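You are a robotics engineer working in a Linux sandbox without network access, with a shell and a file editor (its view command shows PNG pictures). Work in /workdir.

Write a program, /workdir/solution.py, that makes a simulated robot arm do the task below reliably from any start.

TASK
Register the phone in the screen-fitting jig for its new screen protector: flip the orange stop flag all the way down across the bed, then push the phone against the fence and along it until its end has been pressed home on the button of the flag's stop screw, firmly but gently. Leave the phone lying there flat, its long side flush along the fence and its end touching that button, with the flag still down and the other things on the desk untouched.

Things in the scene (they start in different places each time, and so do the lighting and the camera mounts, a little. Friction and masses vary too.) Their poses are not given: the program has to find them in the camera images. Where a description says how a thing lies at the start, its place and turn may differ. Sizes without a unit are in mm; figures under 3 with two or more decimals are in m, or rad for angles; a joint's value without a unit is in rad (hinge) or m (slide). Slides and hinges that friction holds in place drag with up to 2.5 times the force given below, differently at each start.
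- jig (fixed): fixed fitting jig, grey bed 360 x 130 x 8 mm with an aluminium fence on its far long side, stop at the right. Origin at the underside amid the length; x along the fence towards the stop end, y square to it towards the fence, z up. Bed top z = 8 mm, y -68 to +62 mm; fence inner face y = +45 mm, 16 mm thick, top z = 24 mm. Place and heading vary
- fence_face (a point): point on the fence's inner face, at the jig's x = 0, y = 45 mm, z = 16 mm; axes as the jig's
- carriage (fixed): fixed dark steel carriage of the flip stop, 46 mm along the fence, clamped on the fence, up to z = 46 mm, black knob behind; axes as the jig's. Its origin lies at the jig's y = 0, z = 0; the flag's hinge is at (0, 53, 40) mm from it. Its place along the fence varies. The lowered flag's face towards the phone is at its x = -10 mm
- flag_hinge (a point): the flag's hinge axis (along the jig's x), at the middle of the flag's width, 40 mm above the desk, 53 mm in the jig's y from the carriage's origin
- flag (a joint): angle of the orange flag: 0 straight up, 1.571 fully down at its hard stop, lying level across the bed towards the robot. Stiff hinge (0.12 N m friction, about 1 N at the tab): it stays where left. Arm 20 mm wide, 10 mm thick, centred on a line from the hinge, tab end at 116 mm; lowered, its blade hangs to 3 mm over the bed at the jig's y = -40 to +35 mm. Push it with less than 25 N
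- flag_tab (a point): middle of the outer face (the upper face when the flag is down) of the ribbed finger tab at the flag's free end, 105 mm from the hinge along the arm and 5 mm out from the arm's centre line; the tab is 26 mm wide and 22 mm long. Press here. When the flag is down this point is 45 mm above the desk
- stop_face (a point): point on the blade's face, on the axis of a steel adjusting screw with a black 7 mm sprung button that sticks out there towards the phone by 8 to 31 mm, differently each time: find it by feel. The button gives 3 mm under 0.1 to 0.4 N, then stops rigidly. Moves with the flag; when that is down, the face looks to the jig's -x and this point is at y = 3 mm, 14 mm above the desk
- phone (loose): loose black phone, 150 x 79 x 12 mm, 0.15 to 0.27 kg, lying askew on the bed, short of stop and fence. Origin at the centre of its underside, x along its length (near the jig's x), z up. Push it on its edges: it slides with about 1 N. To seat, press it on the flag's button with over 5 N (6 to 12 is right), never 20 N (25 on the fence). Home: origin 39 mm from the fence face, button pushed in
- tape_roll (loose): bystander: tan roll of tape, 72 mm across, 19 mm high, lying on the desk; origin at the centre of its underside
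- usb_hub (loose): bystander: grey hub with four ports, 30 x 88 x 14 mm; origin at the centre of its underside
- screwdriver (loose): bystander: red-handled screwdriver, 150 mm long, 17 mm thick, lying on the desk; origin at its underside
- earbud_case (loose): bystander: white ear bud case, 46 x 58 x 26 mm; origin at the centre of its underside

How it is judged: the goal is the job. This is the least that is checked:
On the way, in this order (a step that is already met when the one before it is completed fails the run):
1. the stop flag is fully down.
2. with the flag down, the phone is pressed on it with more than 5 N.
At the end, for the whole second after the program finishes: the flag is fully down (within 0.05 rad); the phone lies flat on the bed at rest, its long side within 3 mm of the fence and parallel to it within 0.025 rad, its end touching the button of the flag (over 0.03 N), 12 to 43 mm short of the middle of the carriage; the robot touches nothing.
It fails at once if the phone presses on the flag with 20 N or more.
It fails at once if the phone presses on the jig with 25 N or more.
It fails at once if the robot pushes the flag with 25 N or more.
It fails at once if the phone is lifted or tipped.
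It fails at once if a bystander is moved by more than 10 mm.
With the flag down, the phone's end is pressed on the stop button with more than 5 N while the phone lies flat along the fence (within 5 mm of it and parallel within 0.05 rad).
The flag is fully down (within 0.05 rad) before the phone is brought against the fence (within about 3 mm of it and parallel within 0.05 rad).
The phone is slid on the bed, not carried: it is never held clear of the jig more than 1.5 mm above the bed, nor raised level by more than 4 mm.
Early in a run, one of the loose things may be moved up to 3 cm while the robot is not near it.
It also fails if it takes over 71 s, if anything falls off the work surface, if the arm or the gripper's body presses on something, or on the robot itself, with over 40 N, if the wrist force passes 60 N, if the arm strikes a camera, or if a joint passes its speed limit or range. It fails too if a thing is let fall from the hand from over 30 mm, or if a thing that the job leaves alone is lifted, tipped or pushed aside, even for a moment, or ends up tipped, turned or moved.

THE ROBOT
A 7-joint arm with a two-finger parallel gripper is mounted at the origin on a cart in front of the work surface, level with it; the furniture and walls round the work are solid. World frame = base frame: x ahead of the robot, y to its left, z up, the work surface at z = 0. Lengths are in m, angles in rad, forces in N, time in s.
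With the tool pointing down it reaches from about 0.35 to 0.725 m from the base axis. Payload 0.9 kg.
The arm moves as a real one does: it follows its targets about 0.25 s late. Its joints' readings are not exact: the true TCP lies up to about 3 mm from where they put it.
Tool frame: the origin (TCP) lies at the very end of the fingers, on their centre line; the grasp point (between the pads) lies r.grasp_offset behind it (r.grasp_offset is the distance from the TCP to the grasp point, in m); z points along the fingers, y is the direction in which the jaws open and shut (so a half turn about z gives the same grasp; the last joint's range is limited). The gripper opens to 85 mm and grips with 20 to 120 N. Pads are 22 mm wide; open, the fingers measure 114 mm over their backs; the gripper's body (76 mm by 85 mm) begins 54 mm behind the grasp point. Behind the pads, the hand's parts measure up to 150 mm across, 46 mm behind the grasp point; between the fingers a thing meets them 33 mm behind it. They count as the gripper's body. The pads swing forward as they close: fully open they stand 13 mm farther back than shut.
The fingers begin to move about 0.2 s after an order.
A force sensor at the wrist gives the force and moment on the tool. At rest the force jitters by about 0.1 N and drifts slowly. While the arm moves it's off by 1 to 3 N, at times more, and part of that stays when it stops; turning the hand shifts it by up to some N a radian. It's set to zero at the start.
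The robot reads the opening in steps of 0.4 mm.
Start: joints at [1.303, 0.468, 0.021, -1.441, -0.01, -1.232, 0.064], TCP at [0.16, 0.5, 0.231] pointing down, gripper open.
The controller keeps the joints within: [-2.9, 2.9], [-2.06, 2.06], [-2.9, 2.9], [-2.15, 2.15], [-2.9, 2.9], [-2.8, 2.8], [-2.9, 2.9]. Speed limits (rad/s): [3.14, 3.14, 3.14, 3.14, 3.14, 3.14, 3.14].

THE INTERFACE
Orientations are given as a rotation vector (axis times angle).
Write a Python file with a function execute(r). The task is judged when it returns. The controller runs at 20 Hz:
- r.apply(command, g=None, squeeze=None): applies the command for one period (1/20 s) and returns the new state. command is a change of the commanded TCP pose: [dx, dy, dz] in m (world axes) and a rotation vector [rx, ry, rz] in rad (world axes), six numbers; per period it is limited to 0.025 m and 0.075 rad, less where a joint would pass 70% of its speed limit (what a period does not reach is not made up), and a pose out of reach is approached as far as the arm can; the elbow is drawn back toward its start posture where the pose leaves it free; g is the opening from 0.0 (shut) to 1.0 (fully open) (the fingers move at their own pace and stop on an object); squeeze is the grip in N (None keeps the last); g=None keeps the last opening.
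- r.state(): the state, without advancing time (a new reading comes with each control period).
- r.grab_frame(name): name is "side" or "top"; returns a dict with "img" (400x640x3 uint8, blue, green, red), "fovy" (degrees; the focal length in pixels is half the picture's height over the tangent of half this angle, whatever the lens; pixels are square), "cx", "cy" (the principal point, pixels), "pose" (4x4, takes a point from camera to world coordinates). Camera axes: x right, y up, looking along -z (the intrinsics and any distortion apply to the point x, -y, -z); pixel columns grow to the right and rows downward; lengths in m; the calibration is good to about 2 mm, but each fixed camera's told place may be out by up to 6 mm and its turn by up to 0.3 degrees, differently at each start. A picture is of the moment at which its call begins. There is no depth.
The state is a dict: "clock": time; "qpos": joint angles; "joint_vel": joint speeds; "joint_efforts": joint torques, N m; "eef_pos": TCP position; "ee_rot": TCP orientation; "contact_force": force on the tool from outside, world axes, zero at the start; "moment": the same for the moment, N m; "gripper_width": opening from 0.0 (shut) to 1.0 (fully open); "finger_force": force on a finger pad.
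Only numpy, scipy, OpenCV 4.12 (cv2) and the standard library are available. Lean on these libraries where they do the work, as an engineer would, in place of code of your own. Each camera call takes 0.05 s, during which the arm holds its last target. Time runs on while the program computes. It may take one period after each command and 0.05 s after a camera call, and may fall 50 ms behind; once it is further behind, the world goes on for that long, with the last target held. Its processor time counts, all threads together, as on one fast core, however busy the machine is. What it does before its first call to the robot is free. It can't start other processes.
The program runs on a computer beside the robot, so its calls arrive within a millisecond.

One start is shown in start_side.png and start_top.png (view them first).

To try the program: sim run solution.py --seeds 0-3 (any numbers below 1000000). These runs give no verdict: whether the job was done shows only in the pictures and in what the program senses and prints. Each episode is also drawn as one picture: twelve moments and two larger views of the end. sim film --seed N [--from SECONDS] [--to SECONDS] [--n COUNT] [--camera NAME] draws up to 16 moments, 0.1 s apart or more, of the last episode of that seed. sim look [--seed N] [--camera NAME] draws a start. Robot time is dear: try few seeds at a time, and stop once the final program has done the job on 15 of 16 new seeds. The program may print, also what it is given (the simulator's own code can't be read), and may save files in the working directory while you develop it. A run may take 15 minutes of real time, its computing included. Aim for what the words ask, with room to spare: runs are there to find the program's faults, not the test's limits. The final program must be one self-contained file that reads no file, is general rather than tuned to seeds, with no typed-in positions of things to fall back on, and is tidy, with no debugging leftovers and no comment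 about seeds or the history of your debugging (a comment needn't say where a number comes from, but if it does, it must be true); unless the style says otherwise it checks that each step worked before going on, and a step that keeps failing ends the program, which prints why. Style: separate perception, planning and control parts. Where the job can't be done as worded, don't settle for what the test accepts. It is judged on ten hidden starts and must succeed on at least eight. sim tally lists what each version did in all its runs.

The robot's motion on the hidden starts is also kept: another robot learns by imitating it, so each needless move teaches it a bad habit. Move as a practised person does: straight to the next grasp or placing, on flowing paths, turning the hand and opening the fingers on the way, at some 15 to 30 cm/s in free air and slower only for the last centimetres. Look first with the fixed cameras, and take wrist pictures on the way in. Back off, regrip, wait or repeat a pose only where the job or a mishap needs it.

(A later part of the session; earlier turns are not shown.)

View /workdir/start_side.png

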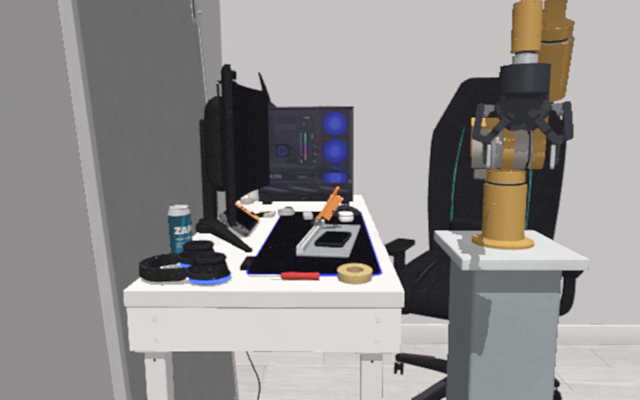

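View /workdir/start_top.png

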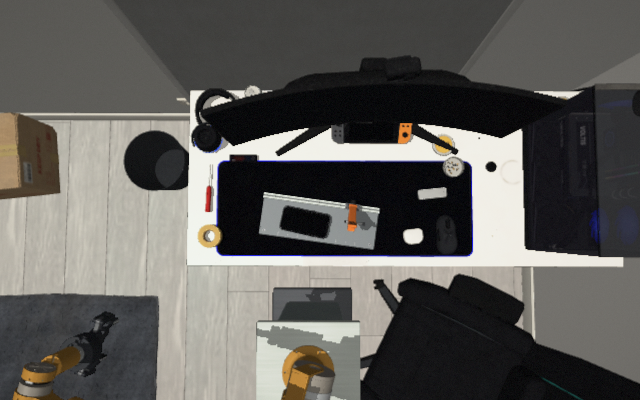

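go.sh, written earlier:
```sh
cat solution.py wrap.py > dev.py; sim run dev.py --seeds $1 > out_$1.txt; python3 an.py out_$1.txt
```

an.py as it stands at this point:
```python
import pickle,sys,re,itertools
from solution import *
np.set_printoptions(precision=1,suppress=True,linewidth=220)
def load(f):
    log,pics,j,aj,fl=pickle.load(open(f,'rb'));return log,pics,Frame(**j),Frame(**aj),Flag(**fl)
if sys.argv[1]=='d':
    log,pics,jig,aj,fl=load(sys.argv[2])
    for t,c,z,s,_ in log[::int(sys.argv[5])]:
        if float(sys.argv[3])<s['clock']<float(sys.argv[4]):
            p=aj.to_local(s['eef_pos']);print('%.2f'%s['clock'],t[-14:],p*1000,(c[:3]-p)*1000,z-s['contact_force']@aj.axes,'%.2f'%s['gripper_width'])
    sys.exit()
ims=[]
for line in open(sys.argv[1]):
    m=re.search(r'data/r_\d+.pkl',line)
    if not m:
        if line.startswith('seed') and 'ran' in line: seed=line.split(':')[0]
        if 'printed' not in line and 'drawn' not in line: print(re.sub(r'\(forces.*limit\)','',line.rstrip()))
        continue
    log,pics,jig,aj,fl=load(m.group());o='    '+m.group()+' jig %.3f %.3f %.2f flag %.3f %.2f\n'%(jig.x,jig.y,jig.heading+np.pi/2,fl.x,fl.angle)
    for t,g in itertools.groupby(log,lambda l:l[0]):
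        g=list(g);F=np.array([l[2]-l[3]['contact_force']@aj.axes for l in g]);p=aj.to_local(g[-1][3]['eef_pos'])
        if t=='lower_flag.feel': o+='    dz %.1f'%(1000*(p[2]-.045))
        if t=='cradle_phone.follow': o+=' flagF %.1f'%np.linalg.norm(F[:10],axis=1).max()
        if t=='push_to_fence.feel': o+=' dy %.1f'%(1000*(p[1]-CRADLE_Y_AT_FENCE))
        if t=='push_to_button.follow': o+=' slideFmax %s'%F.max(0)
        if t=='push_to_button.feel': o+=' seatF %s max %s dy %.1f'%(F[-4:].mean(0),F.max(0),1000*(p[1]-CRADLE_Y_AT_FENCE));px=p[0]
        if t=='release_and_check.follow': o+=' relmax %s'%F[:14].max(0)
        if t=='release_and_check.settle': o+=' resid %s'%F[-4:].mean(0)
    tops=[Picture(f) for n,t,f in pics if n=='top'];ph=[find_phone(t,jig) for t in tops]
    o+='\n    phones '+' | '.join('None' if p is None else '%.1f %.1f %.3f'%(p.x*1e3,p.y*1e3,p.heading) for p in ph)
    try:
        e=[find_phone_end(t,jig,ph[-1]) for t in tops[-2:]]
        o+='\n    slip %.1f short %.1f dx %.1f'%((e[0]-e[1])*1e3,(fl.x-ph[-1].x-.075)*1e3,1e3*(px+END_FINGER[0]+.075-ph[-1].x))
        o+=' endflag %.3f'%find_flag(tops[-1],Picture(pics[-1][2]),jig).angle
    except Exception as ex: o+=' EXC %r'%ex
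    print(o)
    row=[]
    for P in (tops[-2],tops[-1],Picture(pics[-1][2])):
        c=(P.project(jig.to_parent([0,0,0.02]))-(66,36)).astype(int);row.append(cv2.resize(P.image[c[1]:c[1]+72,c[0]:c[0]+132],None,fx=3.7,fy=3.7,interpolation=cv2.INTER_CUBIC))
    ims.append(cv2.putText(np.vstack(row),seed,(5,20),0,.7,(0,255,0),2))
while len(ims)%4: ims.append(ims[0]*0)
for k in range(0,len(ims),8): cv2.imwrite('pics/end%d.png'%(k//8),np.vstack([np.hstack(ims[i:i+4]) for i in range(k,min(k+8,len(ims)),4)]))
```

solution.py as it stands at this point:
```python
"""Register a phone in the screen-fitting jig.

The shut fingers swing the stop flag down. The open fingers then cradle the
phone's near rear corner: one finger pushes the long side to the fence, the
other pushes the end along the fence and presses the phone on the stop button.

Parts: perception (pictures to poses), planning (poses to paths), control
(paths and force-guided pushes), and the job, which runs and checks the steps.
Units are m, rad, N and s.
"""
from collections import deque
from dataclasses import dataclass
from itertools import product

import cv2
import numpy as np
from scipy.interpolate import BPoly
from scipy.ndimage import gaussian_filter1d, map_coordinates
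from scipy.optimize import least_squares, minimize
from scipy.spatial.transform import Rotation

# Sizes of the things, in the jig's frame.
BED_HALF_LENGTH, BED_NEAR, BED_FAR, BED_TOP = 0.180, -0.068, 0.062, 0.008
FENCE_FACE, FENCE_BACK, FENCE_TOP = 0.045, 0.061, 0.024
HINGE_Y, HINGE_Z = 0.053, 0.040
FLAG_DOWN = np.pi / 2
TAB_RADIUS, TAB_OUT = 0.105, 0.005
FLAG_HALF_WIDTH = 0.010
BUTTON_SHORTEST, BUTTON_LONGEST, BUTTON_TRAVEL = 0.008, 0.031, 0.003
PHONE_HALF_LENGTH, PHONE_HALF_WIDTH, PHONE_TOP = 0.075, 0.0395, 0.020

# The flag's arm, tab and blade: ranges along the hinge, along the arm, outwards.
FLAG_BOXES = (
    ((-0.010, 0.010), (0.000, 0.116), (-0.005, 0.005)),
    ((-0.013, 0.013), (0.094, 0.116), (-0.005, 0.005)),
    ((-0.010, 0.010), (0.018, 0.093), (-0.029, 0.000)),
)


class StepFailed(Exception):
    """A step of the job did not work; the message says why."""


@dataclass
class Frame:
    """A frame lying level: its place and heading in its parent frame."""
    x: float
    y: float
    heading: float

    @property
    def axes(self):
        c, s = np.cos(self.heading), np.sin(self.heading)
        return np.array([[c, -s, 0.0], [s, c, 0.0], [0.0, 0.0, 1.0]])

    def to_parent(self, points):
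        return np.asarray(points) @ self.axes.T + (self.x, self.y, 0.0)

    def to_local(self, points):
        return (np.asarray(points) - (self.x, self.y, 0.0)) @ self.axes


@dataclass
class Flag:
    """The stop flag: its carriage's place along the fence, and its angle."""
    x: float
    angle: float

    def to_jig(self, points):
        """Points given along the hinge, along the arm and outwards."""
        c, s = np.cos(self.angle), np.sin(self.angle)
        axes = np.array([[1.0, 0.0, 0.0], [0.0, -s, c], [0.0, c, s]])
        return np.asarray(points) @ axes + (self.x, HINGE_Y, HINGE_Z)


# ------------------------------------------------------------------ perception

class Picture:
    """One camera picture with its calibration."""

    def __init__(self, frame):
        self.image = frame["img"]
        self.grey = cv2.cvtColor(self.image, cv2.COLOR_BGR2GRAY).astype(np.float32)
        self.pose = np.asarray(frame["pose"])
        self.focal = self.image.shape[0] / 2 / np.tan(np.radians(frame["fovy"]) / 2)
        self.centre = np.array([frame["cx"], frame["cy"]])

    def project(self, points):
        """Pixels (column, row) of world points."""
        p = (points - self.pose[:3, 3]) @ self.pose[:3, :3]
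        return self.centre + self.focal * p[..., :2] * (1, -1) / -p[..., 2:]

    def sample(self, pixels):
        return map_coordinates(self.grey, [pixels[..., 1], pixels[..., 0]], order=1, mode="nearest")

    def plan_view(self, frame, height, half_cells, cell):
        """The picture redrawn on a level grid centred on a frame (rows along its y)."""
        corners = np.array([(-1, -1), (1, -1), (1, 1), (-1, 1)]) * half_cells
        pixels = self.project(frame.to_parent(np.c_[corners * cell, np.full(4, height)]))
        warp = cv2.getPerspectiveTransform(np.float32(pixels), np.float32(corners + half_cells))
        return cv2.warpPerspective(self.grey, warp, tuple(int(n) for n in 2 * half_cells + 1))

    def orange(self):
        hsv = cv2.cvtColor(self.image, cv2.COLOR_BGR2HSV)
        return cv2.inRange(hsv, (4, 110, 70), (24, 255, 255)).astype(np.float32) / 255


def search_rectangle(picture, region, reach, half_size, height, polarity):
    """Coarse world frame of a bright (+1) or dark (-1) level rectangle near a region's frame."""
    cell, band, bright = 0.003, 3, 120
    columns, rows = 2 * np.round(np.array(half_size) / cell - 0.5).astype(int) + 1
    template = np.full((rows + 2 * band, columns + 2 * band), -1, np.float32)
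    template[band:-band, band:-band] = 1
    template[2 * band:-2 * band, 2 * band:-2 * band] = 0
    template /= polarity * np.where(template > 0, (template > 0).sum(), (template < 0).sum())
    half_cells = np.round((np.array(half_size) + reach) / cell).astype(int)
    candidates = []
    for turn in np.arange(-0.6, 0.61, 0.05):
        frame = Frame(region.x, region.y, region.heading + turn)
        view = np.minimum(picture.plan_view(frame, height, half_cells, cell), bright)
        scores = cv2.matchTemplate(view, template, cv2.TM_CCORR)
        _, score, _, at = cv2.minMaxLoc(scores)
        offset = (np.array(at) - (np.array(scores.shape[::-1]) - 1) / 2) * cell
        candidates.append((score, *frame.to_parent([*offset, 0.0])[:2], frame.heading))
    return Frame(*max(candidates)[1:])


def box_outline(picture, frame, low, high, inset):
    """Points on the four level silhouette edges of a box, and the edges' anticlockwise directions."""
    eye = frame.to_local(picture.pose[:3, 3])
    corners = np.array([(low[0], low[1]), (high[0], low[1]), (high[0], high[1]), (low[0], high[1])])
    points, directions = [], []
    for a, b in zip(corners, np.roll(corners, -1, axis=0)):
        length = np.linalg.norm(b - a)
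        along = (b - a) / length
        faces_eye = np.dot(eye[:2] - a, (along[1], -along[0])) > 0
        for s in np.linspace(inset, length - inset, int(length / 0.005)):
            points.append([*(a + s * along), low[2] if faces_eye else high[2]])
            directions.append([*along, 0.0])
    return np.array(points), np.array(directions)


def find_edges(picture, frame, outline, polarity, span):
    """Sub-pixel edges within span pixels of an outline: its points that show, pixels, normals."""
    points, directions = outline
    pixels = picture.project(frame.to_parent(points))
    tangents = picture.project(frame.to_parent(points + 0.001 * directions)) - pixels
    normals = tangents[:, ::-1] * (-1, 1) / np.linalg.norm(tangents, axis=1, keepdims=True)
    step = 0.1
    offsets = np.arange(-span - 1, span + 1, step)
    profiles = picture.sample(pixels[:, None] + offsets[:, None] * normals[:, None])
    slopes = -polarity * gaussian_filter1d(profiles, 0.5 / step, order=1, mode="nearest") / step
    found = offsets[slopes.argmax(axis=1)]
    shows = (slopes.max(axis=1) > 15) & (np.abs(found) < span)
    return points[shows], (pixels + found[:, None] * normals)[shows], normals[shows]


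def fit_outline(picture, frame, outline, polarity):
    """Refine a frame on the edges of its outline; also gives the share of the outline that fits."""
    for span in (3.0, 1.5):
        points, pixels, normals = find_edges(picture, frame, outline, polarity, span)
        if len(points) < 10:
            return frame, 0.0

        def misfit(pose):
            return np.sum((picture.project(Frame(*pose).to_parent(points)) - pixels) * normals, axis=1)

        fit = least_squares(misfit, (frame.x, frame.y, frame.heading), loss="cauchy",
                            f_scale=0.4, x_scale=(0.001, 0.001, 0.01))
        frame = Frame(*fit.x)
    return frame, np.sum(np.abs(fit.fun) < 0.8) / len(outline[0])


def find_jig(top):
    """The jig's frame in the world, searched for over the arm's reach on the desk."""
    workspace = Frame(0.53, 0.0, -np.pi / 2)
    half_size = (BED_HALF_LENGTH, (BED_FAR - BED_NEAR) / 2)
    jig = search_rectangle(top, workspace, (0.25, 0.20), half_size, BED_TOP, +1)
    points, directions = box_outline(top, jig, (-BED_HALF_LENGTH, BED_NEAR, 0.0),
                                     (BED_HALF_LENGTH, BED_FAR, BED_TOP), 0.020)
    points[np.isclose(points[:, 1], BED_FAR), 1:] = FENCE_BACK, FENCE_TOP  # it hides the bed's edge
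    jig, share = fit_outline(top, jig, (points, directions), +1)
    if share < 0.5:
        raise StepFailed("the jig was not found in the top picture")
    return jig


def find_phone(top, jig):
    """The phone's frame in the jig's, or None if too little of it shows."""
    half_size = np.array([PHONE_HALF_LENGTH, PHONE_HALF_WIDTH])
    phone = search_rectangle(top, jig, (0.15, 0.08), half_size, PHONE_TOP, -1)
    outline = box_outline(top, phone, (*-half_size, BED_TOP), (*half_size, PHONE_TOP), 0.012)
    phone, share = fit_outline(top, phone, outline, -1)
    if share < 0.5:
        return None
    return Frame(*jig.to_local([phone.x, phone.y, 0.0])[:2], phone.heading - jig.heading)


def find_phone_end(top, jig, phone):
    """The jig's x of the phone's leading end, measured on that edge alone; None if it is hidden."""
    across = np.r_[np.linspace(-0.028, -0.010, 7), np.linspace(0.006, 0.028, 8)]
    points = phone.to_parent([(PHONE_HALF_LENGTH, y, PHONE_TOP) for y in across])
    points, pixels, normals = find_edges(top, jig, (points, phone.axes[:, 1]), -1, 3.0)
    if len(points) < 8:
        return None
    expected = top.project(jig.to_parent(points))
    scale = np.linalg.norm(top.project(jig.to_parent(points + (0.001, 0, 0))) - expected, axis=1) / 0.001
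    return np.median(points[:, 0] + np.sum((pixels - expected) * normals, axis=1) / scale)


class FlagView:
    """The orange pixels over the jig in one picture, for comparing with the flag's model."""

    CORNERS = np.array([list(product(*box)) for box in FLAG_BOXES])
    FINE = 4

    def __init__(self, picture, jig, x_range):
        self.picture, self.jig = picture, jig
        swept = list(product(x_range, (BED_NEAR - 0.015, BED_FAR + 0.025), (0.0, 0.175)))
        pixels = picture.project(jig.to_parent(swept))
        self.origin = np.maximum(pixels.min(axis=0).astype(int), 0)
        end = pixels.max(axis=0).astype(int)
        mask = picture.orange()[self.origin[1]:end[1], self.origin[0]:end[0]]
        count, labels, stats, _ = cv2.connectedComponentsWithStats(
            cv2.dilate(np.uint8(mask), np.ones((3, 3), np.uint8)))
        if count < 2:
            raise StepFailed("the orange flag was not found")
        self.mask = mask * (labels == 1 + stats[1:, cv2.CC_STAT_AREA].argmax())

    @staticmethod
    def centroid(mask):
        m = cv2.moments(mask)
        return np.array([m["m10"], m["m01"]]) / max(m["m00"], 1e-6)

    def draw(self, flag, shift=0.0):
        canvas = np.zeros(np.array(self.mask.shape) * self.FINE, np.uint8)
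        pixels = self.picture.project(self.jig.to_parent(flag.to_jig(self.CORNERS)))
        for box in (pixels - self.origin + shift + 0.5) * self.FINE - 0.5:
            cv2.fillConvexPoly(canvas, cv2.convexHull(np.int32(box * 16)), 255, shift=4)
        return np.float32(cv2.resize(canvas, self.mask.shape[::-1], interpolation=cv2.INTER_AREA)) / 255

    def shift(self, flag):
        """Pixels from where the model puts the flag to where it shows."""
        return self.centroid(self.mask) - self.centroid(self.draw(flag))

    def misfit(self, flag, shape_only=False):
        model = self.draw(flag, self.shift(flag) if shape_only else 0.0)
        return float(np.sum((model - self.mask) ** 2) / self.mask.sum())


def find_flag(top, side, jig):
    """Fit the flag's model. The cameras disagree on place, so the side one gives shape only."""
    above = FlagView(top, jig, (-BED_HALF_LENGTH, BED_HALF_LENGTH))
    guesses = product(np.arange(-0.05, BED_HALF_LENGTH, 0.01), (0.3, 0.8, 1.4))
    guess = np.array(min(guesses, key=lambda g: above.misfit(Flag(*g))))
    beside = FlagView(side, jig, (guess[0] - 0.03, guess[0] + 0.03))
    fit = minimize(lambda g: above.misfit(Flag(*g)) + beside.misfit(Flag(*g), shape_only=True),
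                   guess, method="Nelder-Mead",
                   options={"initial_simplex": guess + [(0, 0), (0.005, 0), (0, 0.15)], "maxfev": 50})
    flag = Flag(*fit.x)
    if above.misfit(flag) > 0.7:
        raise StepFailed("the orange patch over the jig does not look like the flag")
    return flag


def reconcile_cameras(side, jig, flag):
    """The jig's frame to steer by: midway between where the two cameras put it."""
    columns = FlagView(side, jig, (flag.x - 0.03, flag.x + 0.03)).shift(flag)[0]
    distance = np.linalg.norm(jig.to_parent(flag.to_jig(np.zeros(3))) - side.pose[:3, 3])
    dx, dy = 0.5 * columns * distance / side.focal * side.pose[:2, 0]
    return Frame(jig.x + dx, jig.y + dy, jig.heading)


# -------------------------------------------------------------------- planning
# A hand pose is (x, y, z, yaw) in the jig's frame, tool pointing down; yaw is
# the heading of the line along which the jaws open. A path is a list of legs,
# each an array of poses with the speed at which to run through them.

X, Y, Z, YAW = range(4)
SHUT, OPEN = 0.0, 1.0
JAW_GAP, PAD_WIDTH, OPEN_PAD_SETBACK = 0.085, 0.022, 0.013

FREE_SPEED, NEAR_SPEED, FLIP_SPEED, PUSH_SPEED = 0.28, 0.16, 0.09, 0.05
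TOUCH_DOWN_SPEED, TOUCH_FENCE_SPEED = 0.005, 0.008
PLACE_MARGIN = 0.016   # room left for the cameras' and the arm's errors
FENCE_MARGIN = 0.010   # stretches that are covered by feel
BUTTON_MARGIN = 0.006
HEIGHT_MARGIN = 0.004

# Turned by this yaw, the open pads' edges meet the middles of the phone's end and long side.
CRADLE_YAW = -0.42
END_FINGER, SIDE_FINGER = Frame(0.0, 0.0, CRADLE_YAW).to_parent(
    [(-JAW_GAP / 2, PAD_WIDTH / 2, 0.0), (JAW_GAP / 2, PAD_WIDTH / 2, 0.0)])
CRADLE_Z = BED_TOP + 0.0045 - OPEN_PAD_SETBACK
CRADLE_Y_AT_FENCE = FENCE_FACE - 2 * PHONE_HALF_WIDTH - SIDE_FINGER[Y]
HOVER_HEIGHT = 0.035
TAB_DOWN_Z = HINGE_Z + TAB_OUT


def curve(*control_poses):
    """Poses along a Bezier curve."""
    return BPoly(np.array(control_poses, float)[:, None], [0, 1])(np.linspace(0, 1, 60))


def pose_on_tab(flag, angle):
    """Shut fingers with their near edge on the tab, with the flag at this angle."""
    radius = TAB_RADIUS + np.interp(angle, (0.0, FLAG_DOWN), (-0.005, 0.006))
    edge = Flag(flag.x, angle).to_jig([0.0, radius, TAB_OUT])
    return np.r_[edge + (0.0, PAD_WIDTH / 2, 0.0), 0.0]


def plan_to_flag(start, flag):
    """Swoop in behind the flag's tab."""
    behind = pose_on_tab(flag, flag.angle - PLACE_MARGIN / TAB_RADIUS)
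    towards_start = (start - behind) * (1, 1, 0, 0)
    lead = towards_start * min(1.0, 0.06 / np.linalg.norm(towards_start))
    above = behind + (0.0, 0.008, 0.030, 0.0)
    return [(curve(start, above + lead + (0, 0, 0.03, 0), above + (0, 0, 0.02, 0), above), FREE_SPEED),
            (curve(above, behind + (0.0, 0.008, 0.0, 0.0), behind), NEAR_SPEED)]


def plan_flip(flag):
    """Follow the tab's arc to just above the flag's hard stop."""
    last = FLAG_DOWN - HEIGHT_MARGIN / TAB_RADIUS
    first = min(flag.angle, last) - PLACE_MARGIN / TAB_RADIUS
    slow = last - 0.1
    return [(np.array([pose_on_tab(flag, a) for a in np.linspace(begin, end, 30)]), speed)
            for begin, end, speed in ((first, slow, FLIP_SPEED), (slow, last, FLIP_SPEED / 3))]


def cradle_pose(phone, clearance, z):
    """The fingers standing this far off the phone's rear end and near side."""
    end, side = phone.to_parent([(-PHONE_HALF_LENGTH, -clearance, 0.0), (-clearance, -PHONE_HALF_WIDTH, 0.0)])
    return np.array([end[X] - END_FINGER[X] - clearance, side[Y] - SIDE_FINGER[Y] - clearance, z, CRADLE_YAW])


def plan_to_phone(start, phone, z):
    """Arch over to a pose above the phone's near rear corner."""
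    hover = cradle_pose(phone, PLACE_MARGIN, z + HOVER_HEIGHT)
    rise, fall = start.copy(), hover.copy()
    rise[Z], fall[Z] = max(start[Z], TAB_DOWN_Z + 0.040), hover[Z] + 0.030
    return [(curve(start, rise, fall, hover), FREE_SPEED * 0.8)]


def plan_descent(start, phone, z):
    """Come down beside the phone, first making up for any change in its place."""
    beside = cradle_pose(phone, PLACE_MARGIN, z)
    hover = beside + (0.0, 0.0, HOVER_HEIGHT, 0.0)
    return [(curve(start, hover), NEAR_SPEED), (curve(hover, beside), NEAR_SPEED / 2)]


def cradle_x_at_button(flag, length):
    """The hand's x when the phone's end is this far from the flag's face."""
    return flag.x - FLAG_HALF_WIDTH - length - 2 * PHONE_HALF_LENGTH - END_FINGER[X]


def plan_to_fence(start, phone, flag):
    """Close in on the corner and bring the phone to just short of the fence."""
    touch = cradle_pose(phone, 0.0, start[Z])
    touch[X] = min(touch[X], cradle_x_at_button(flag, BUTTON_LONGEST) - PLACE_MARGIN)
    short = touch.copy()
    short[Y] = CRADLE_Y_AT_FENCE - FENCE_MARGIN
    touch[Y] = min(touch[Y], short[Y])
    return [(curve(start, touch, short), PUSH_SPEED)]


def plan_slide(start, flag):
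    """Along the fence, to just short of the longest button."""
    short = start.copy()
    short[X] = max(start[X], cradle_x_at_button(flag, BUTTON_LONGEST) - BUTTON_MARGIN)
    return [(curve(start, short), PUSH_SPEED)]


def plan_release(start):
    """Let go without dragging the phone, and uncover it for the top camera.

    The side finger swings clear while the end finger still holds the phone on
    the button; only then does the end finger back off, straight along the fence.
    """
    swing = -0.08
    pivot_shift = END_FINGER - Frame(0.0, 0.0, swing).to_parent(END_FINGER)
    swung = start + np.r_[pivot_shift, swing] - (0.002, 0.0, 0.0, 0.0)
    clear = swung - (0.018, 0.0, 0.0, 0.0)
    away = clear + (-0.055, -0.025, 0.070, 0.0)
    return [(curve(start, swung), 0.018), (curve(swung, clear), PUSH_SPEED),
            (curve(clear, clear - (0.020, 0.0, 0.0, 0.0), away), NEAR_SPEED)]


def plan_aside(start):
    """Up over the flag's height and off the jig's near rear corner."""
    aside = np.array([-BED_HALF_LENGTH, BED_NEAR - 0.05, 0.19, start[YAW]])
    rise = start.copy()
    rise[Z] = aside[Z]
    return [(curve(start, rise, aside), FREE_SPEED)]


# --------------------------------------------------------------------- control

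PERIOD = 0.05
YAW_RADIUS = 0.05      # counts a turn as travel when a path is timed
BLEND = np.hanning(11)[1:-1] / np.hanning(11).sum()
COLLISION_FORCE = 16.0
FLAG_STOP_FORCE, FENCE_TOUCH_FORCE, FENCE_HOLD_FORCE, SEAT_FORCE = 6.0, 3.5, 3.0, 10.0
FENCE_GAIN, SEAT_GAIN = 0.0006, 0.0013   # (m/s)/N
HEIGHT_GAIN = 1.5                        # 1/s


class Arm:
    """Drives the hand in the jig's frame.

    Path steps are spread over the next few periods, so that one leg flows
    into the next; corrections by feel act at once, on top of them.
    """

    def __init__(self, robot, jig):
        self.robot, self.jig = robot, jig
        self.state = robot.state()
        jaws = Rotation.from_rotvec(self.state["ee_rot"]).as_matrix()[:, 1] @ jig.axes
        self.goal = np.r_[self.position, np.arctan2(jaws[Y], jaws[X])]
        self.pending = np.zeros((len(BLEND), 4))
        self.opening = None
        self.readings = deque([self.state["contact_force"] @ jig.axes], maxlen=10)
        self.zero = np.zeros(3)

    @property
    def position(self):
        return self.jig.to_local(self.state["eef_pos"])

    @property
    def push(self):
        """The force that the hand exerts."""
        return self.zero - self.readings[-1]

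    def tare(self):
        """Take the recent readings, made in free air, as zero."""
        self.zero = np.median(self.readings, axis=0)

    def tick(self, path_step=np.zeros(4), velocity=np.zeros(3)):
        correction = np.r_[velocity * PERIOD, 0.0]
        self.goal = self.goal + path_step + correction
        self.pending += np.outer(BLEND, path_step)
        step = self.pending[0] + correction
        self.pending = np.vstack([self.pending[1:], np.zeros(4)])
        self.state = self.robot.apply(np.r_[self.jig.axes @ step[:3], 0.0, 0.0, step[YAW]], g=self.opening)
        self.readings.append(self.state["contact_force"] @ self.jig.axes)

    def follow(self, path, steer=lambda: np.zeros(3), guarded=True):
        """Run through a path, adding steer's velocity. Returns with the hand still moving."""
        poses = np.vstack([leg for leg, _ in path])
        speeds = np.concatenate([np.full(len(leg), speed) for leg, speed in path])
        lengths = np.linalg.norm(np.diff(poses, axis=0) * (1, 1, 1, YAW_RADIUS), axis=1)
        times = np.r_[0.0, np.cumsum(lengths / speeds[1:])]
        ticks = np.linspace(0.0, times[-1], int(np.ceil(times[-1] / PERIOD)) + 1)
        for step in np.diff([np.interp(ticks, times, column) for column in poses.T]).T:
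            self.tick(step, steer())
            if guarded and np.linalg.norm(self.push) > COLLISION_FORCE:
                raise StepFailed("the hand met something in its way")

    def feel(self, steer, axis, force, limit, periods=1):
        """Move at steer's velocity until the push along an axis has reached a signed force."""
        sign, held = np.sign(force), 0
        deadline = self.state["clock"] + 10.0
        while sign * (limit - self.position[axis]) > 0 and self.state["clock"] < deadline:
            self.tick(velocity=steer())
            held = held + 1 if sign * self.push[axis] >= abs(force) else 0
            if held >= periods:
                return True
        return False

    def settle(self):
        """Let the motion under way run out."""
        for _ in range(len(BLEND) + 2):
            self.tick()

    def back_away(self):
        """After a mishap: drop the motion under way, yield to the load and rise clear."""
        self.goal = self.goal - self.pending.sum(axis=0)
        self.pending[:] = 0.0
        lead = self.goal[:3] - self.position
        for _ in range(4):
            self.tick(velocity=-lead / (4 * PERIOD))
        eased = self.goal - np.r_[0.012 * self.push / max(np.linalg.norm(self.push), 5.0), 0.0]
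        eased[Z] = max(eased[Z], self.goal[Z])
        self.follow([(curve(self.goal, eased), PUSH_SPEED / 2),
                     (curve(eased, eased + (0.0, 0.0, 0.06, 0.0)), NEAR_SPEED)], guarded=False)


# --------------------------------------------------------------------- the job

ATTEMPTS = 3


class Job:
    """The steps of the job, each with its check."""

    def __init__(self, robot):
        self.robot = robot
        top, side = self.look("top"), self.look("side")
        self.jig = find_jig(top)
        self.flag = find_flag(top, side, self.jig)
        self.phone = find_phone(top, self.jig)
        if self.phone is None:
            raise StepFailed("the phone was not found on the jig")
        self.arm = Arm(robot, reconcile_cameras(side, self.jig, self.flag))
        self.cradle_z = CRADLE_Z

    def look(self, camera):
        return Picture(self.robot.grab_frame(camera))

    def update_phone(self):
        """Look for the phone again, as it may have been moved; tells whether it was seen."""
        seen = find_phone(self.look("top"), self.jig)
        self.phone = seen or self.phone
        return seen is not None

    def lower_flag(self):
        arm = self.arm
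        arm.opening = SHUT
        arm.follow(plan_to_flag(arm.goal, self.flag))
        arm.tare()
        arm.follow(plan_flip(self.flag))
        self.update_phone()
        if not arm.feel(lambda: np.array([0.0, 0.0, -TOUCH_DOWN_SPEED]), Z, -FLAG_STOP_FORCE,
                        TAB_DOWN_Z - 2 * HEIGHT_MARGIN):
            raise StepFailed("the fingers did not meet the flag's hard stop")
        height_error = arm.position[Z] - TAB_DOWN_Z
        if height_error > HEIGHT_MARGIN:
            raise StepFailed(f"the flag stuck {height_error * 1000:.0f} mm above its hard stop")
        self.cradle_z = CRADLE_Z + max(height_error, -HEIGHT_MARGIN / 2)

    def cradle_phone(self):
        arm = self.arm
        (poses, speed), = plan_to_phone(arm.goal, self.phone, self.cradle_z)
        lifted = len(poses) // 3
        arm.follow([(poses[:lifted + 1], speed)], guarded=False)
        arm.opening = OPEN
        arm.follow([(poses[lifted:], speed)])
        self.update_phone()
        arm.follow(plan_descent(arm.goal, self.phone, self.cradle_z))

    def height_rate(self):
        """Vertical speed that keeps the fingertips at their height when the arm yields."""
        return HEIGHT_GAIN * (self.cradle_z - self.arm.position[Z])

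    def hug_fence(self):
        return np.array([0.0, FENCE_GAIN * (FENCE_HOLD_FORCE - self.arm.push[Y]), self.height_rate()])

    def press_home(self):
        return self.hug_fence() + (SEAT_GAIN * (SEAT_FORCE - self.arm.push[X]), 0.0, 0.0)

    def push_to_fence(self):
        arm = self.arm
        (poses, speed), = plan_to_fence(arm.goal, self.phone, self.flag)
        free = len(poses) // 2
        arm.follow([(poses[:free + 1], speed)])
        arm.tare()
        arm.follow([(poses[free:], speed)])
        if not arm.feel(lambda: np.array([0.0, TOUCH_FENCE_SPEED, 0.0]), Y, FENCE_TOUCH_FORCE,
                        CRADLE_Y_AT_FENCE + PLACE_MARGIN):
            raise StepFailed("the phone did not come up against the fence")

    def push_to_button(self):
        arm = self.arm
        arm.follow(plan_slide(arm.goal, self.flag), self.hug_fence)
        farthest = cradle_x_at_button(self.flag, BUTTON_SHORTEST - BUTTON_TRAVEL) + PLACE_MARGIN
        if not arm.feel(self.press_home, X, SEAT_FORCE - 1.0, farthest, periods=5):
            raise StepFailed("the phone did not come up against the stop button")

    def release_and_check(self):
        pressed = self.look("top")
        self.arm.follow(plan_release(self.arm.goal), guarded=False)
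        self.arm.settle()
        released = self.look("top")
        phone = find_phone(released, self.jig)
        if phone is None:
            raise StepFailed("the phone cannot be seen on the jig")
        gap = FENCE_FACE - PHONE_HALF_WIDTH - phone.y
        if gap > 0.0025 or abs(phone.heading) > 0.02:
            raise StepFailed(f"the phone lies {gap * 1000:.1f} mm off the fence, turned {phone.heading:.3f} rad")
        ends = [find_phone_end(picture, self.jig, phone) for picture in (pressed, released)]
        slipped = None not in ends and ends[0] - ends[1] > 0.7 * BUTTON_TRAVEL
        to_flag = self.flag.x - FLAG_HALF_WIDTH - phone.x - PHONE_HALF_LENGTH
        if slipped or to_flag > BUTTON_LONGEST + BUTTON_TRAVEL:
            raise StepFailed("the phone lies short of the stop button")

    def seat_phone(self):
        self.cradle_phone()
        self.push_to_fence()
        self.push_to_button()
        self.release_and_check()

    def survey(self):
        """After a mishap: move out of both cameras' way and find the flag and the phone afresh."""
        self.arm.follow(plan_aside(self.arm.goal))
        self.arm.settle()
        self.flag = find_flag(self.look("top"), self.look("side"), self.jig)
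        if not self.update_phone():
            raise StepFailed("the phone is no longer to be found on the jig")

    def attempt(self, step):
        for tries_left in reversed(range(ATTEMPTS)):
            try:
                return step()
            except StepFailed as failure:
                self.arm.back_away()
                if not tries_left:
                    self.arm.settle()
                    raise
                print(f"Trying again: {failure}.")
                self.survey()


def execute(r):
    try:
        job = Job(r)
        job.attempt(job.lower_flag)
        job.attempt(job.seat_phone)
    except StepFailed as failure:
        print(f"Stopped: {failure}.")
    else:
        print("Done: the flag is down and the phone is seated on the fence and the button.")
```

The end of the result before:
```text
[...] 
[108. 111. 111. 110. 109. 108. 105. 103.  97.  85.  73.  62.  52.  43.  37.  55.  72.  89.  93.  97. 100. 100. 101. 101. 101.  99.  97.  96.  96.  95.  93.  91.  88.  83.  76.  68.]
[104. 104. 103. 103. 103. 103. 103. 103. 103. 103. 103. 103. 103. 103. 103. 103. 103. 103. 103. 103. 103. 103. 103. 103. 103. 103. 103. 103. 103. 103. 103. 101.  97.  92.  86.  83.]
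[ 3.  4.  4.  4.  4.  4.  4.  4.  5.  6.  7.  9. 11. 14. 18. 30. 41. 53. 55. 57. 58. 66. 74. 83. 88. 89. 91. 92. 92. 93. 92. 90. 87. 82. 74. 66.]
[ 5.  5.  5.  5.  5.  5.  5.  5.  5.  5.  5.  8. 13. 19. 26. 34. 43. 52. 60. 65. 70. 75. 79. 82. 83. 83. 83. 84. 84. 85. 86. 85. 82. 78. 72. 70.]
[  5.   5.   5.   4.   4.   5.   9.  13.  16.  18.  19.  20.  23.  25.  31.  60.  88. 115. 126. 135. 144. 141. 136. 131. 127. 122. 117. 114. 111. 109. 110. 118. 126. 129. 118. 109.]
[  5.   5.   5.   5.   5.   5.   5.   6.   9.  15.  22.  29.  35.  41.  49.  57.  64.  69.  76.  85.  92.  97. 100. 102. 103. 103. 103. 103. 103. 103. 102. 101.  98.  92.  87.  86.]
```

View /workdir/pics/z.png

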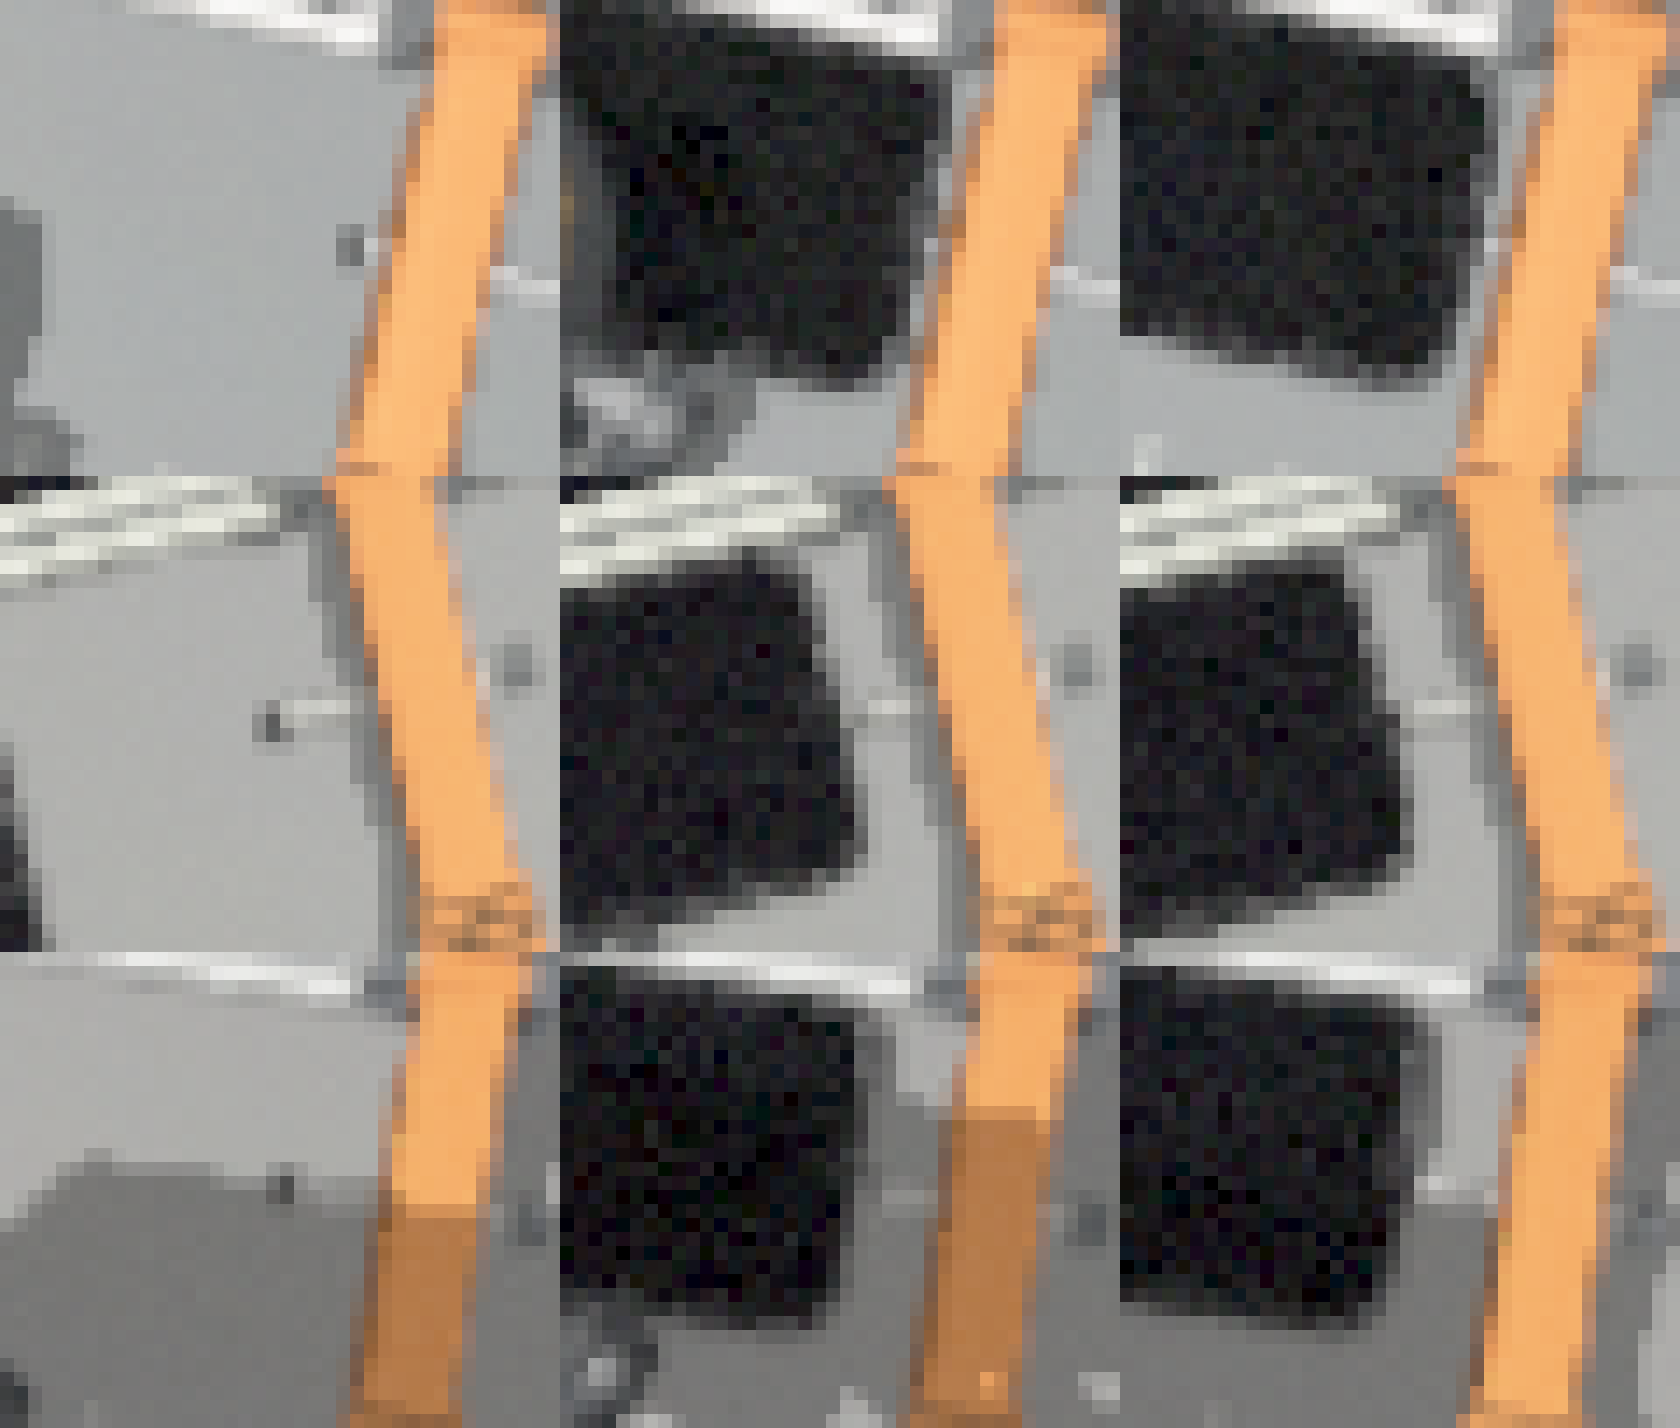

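```bash
cd /workdir; cat > ed.py <<'E'
s=open('solution.py').read()
def rep(a,b):
    global s
    assert s.count(a)==1,(s.count(a),a)
    s=s.replace(a,b)
def save(): open('solution.py','w').write(s)
E
python3 - <<'E'
from ed import *
rep('''also gives the share of the outline that fits."""''','''also gives the outline's points that fit."""''')
rep("return frame, 0.0\n","return frame, points\n")
rep("return frame, np.sum(np.abs(fit.fun) < 0.8) / len(outline[0])","return frame, points[np.abs(fit.fun) < 0.8]")
rep('''jig, share = fit_outline(top, jig, (points, directions), +1)
    if share < 0.5:''','''jig, fitting = fit_outline(top, jig, (points, directions), +1)
    if len(fitting) < len(points) / 2:''')
rep('''phone, share = fit_outline(top, phone, outline, -1)
    if share < 0.5:''','''phone, fitting = fit_outline(top, phone, outline, -1)
    on_ends = np.isclose(np.abs(fitting[:, 0]), PHONE_HALF_LENGTH).sum()
    if len(fitting) < 0.45 * len(outline[0]) or on_ends < 8:''')
rep("def find_flag(top, side, jig):","def find_flag(top, side, jig, x_range=(-BED_HALF_LENGTH, BED_HALF_LENGTH)):")
rep("FlagView(top, jig, (-BED_HALF_LENGTH, BED_HALF_LENGTH))","FlagView(top, jig, x_range)")
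rep("np.arange(-0.05, BED_HALF_LENGTH, 0.01)","np.arange(*x_range, 0.012)")
rep('''self.flag = find_flag(self.look("top"), self.look("side"), self.jig)''','''near_carriage = (self.flag.x - 0.025, self.flag.x + 0.025)
        self.flag = find_flag(self.look("top"), self.look("side"), self.jig, near_carriage)''')
rep("= 0.005, 0.008\n","= 0.004, 0.008\n")
rep("HEIGHT_MARGIN = 0.004","HEIGHT_MARGIN = 0.0035")
rep("BED_TOP + 0.0045 - OPEN_PAD_SETBACK","(BED_TOP + PHONE_TOP) / 2 - OPEN_PAD_SETBACK")
rep("HOVER_HEIGHT = 0.035","HOVER_HEIGHT = 0.020")
rep('''    rise[Z], fall[Z] = max(start[Z], TAB_DOWN_Z + 0.040), hover[Z] + 0.030
    return [(curve(start, rise, fall, hover), FREE_SPEED * 0.8)]''','''    rise[Z] = fall[Z] = TAB_DOWN_Z + 0.035
    arch = curve(start, rise, fall, fall, hover)
    return [(part, speed) for part, speed in zip(split(arch, 0.2, 0.7), (NEAR_SPEED, FREE_SPEED, NEAR_SPEED))]''')
rep('''"""Arch over to a pose above the phone's near rear corner."""''','''"""Arch over to a pose above the phone's near rear corner: lift off, cross, sink."""''')
rep('''def pose_on_tab(''','''def split(poses, *shares):
    """Cut a run of poses into consecutive parts at these shares of it."""
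    cuts = [round(share * (len(poses) - 1)) for share in (0.0, *shares, 1.0)]
    return [poses[begin:end + 1] for begin, end in zip(cuts, cuts[1:])]


def pose_on_tab(''')
rep("[(part, speed) for part, speed in zip(split(arch, 0.2, 0.7), (NEAR_SPEED, FREE_SPEED, NEAR_SPEED))]","list(zip(split(arch, 0.2, 0.7), (NEAR_SPEED, FREE_SPEED, NEAR_SPEED)))")
rep("return [(curve(start, touch, short), PUSH_SPEED)]","return [(part, PUSH_SPEED) for part in split(curve(start, touch, short), 0.8)]")
rep('''"""Close in on the corner and bring the phone to just short of the fence."""''','''"""Close in on the corner, then bring the phone to just short of the fence."""''')
rep('''        (poses, speed), = plan_to_phone(arm.goal, self.phone, self.cradle_z)
        lifted = len(poses) // 3
        arm.follow([(poses[:lifted + 1], speed)], guarded=False)
        arm.opening = OPEN
        arm.follow([(poses[lifted:], speed)])
''','''        self.update_phone()
        lift_off, *cross_over = plan_to_phone(arm.goal, self.phone, self.cradle_z)
        arm.follow([lift_off], guarded=False)
        arm.opening = OPEN
        arm.follow(cross_over)
''')
rep('''        arm.follow(plan_to_flag(arm.goal, self.flag))
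        arm.tare()
        arm.follow(plan_flip(self.flag))
        self.update_phone()
''','''        arm.follow(plan_to_flag(arm.goal, self.flag) + plan_flip(self.flag))
''')
rep('''TAB_DOWN_Z
        if height_error''','''TAB_DOWN_Z
        arm.brake(Z, rebound=0.003)
        if height_error''')
rep('''    def settle(self):''','''    def brake(self, axis, rebound):
        """Stop pressing on: take back at once the lead that the target has over the lagging arm."""
        change = self.position[axis] + rebound - self.goal[axis]
        self.tick(velocity=np.eye(3)[axis] * change / PERIOD)

    def settle(self):''')
a=ed_s=None
import ed
i=ed.s.index("    def height_rate(self)");j=ed.s.index("    def release_and_check")
ed.s=ed.s[:i]+'''    def push_to_fence(self, pusher):
        arm = self.arm
        close_in, push = plan_to_fence(arm.goal, self.phone, self.flag)
        arm.follow([close_in])
        arm.tare()
        arm.follow([push])
        if not arm.feel(pusher.seek_fence, Y, FENCE_TOUCH_FORCE, CRADLE_Y_AT_FENCE + PLACE_MARGIN):
            raise StepFailed("the phone did not come up against the fence")
        arm.brake(Y, rebound=0.0)

    def push_to_button(self, pusher):
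        arm = self.arm
        arm.follow(plan_slide(arm.goal, self.flag), pusher.hug_fence)
        farthest = cradle_x_at_button(self.flag, 0.0) + PLACE_MARGIN
        if not arm.feel(pusher.press_home, X, SEAT_FORCE - 1.0, farthest, periods=5):
            raise StepFailed("the phone did not come up against the stop button")

'''+ed.s[j:]
rep('''        self.push_to_fence()
        self.push_to_button()
''','''        pusher = Pusher(self.arm, self.cradle_z, cradle_x_at_button(self.flag, BUTTON_LONGEST) - PLACE_MARGIN)
        self.push_to_fence(pusher)
        self.push_to_button(pusher)
''')
rep('''

# --------------------------------------------------------------------- the job''','''

class Pusher:
    """Velocities for the hand while it pushes the phone by feel."""

    def __init__(self, arm, height, free_until_x):
        self.arm, self.free_until_x = arm, free_until_x
        self.height, self.lowest = height, height - SINK_RANGE

    def keep_down(self):
        """The pads would lift the phone if they rose, so they only sink, a little."""
        z = self.arm.position[Z]
        self.height = max(min(self.height - SINK_SPEED * PERIOD, z), self.lowest)
        return min(HEIGHT_GAIN * (self.height - z), 0.0)

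    def seek_fence(self):
        """Slant towards the fence, so that the end finger closes up as well."""
        forward = self.arm.goal[X] < self.free_until_x
        return TOUCH_FENCE_SPEED * np.array([forward, 1.0, 0.0])

    def hug_fence(self):
        return np.array([0.0, FENCE_GAIN * (FENCE_HOLD_FORCE - self.arm.push[Y]), self.keep_down()])

    def press_home(self):
        return self.hug_fence() + (SEAT_GAIN * (SEAT_FORCE - self.arm.push[X]), 0.0, 0.0)


# --------------------------------------------------------------------- the job''')
rep("6.0, 3.5, 3.0, 10.0","6.0, 3.5, 2.2, 10.0")
rep("HEIGHT_GAIN = 1.5                        # 1/s","HEIGHT_GAIN = 2.0                        # 1/s\nSINK_SPEED, SINK_RANGE = 0.0003, 0.003")
rep("> 0.7 * BUTTON_TRAVEL","> STOP_SPRING_BACK + BUTTON_TRAVEL")
rep("ATTEMPTS = 3\n","ATTEMPTS = 3\nSTOP_SPRING_BACK = 0.0015   # the pressed stop gives about this much and returns it on release\n")
save()
E
sed -i "s/Picture(pics\[-1\]\[2\]),jig)/Picture(pics[-1][2]),jig,(fl.x-.025,fl.x+.025))/" an.py
cat > wrap2.py <<'E'

def _rc(self):
    arm=self.arm;ph=find_phone(self.look('top'),self.jig)
    def rep():
        print('F',np.round(arm.push,1),'x %.1f'%(arm.position[0]*1e3),'end %.2f'%(1e3*find_phone_end(self.look('top'),self.jig,ph)))
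    rep()
    for T in (7,4.5,2.5,5,7.5,10):
        for _ in range(50): arm.tick(velocity=np.array([SEAT_GAIN*(T-arm.push[0]),FENCE_GAIN*(1-arm.push[1]),0]))
        rep()
    _orig(self);rep()
    for _ in range(3):
        for _ in range(30): arm.tick()
        rep()
_orig=Job.release_and_check;Job.release_and_check=_rc
E
cat solution.py wrap2.py > exp.py; sim run exp.py --seeds 1; sh go.sh 3-5
```

View /workdir/pics/end0.png

```text
seed 1: ran (38.3 s)
  peaks (forces smoothed over 0.04 s; joint_speed as a share of its limit): {'wrist_N': 13.84, 'joint_speed': 0.29}
  printed:
    F [10.3  4.  -7.4] x -23.6 end 79.32
    F [ 6.3  0.7 -7.5] x -23.7 end 79.32
    F [ 4.2  1.5 -6.1] x -24.1 end 78.87
    F [4.8 1.  0.7] x -24.5 end 78.51
    F [4.8 1.1 0.9] x -24.4 end 78.71
    F [7.4 1.1 0.9] x -23.5 end 79.08
    F [9.7 1.2 0.4] x -22.9 end 79.67
    F [-0.3  0.8 -0.4] x -95.7 end 77.40
    F [-0.3 -0.2 -0.2] x -97.5 end 77.33
    F [-0.2  0.2 -0.3] x -97.5 end 77.40
    F [-0.5  0.1 -0.3] x -97.5 end 77.33
    Done: the flag is down and the phone is seated on the fence and the button.
seed 1 drawn, picture: /workdir/pics/film_11_1.png
1 run
seed 3: ran (16.94 s, 0.09 s of it while the program computed)
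  peaks : {'wrist_N': 12.67, 'joint_speed': 0.31}
    Done: the flag is down and the phone is seated on the fence and the button.
    data/r_184790699.pkl jig 0.445 -0.016 0.04 flag 0.099 0.50
    dz -0.4 flagF 8.7 dy 4.8 slideFmax [ 2.3  6.1 -2.9] seatF [ 9.6  3.2 -6.1] max [9.7 5.  1.9] dy 4.2 relmax [10.3  3.2  0. ] resid [ 0.  -0.9  0.1]
    phones -49.1 -19.0 0.014 | -48.0 -18.7 0.013 | -49.6 -19.9 0.012 | -2.3 4.8 0.009 | -3.0 5.5 -0.000
    slip 1.5 short 27.2 dx 0.1 endflag 1.624
seed 4: ran (18.08 s, 0.08 s of it while the program computed)
  peaks : {'wrist_N': 13.12, 'joint_speed': 0.28}
    Done: the flag is down and the phone is seated on the fence and the button.
    data/r_182754411.pkl jig 0.557 0.004 -0.19 flag 0.126 0.50
    dz -0.6 flagF 14.4 dy 5.2 slideFmax [3.3 6.8 1.4] seatF [ 9.7  2.5 -1.1] max [9.9 3.5 1. ] dy 4.6 relmax [10.1  3.   0.5] resid [-0.9 -1.5 -0.4]
    phones -43.4 -14.0 0.007 | -42.4 -14.0 -0.010 | -44.4 -14.9 0.010 | 18.6 4.5 0.002 | 19.0 5.2 -0.001
    slip 2.1 short 31.7 dx 6.4 endflag 1.588
seed 5: ran (16.89 s, 0.09 s of it while the program computed)
  peaks : {'wrist_N': 11.6, 'joint_speed': 0.3}
    Done: the flag is down and the phone is seated on the fence and the button.
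    data/r_183215596.pkl jig 0.483 0.008 -0.10 flag 0.097 0.50
    dz -0.4 flagF 11.1 dy 3.7 slideFmax [1.9 7.2 0.9] seatF [ 9.5  2.9 -3.3] max [9.9 3.2 0.7] dy 3.2 relmax [10.7  3.8  1.1] resid [-0.2  0.6  0.3]
    phones -72.7 -7.9 -0.031 | -71.4 -7.9 -0.065 | -73.3 -8.9 -0.042 | -12.7 4.5 0.008 | -13.5 5.2 0.001
    slip 2.5 short 35.6 dx 6.0 endflag 1.597
3 run
```

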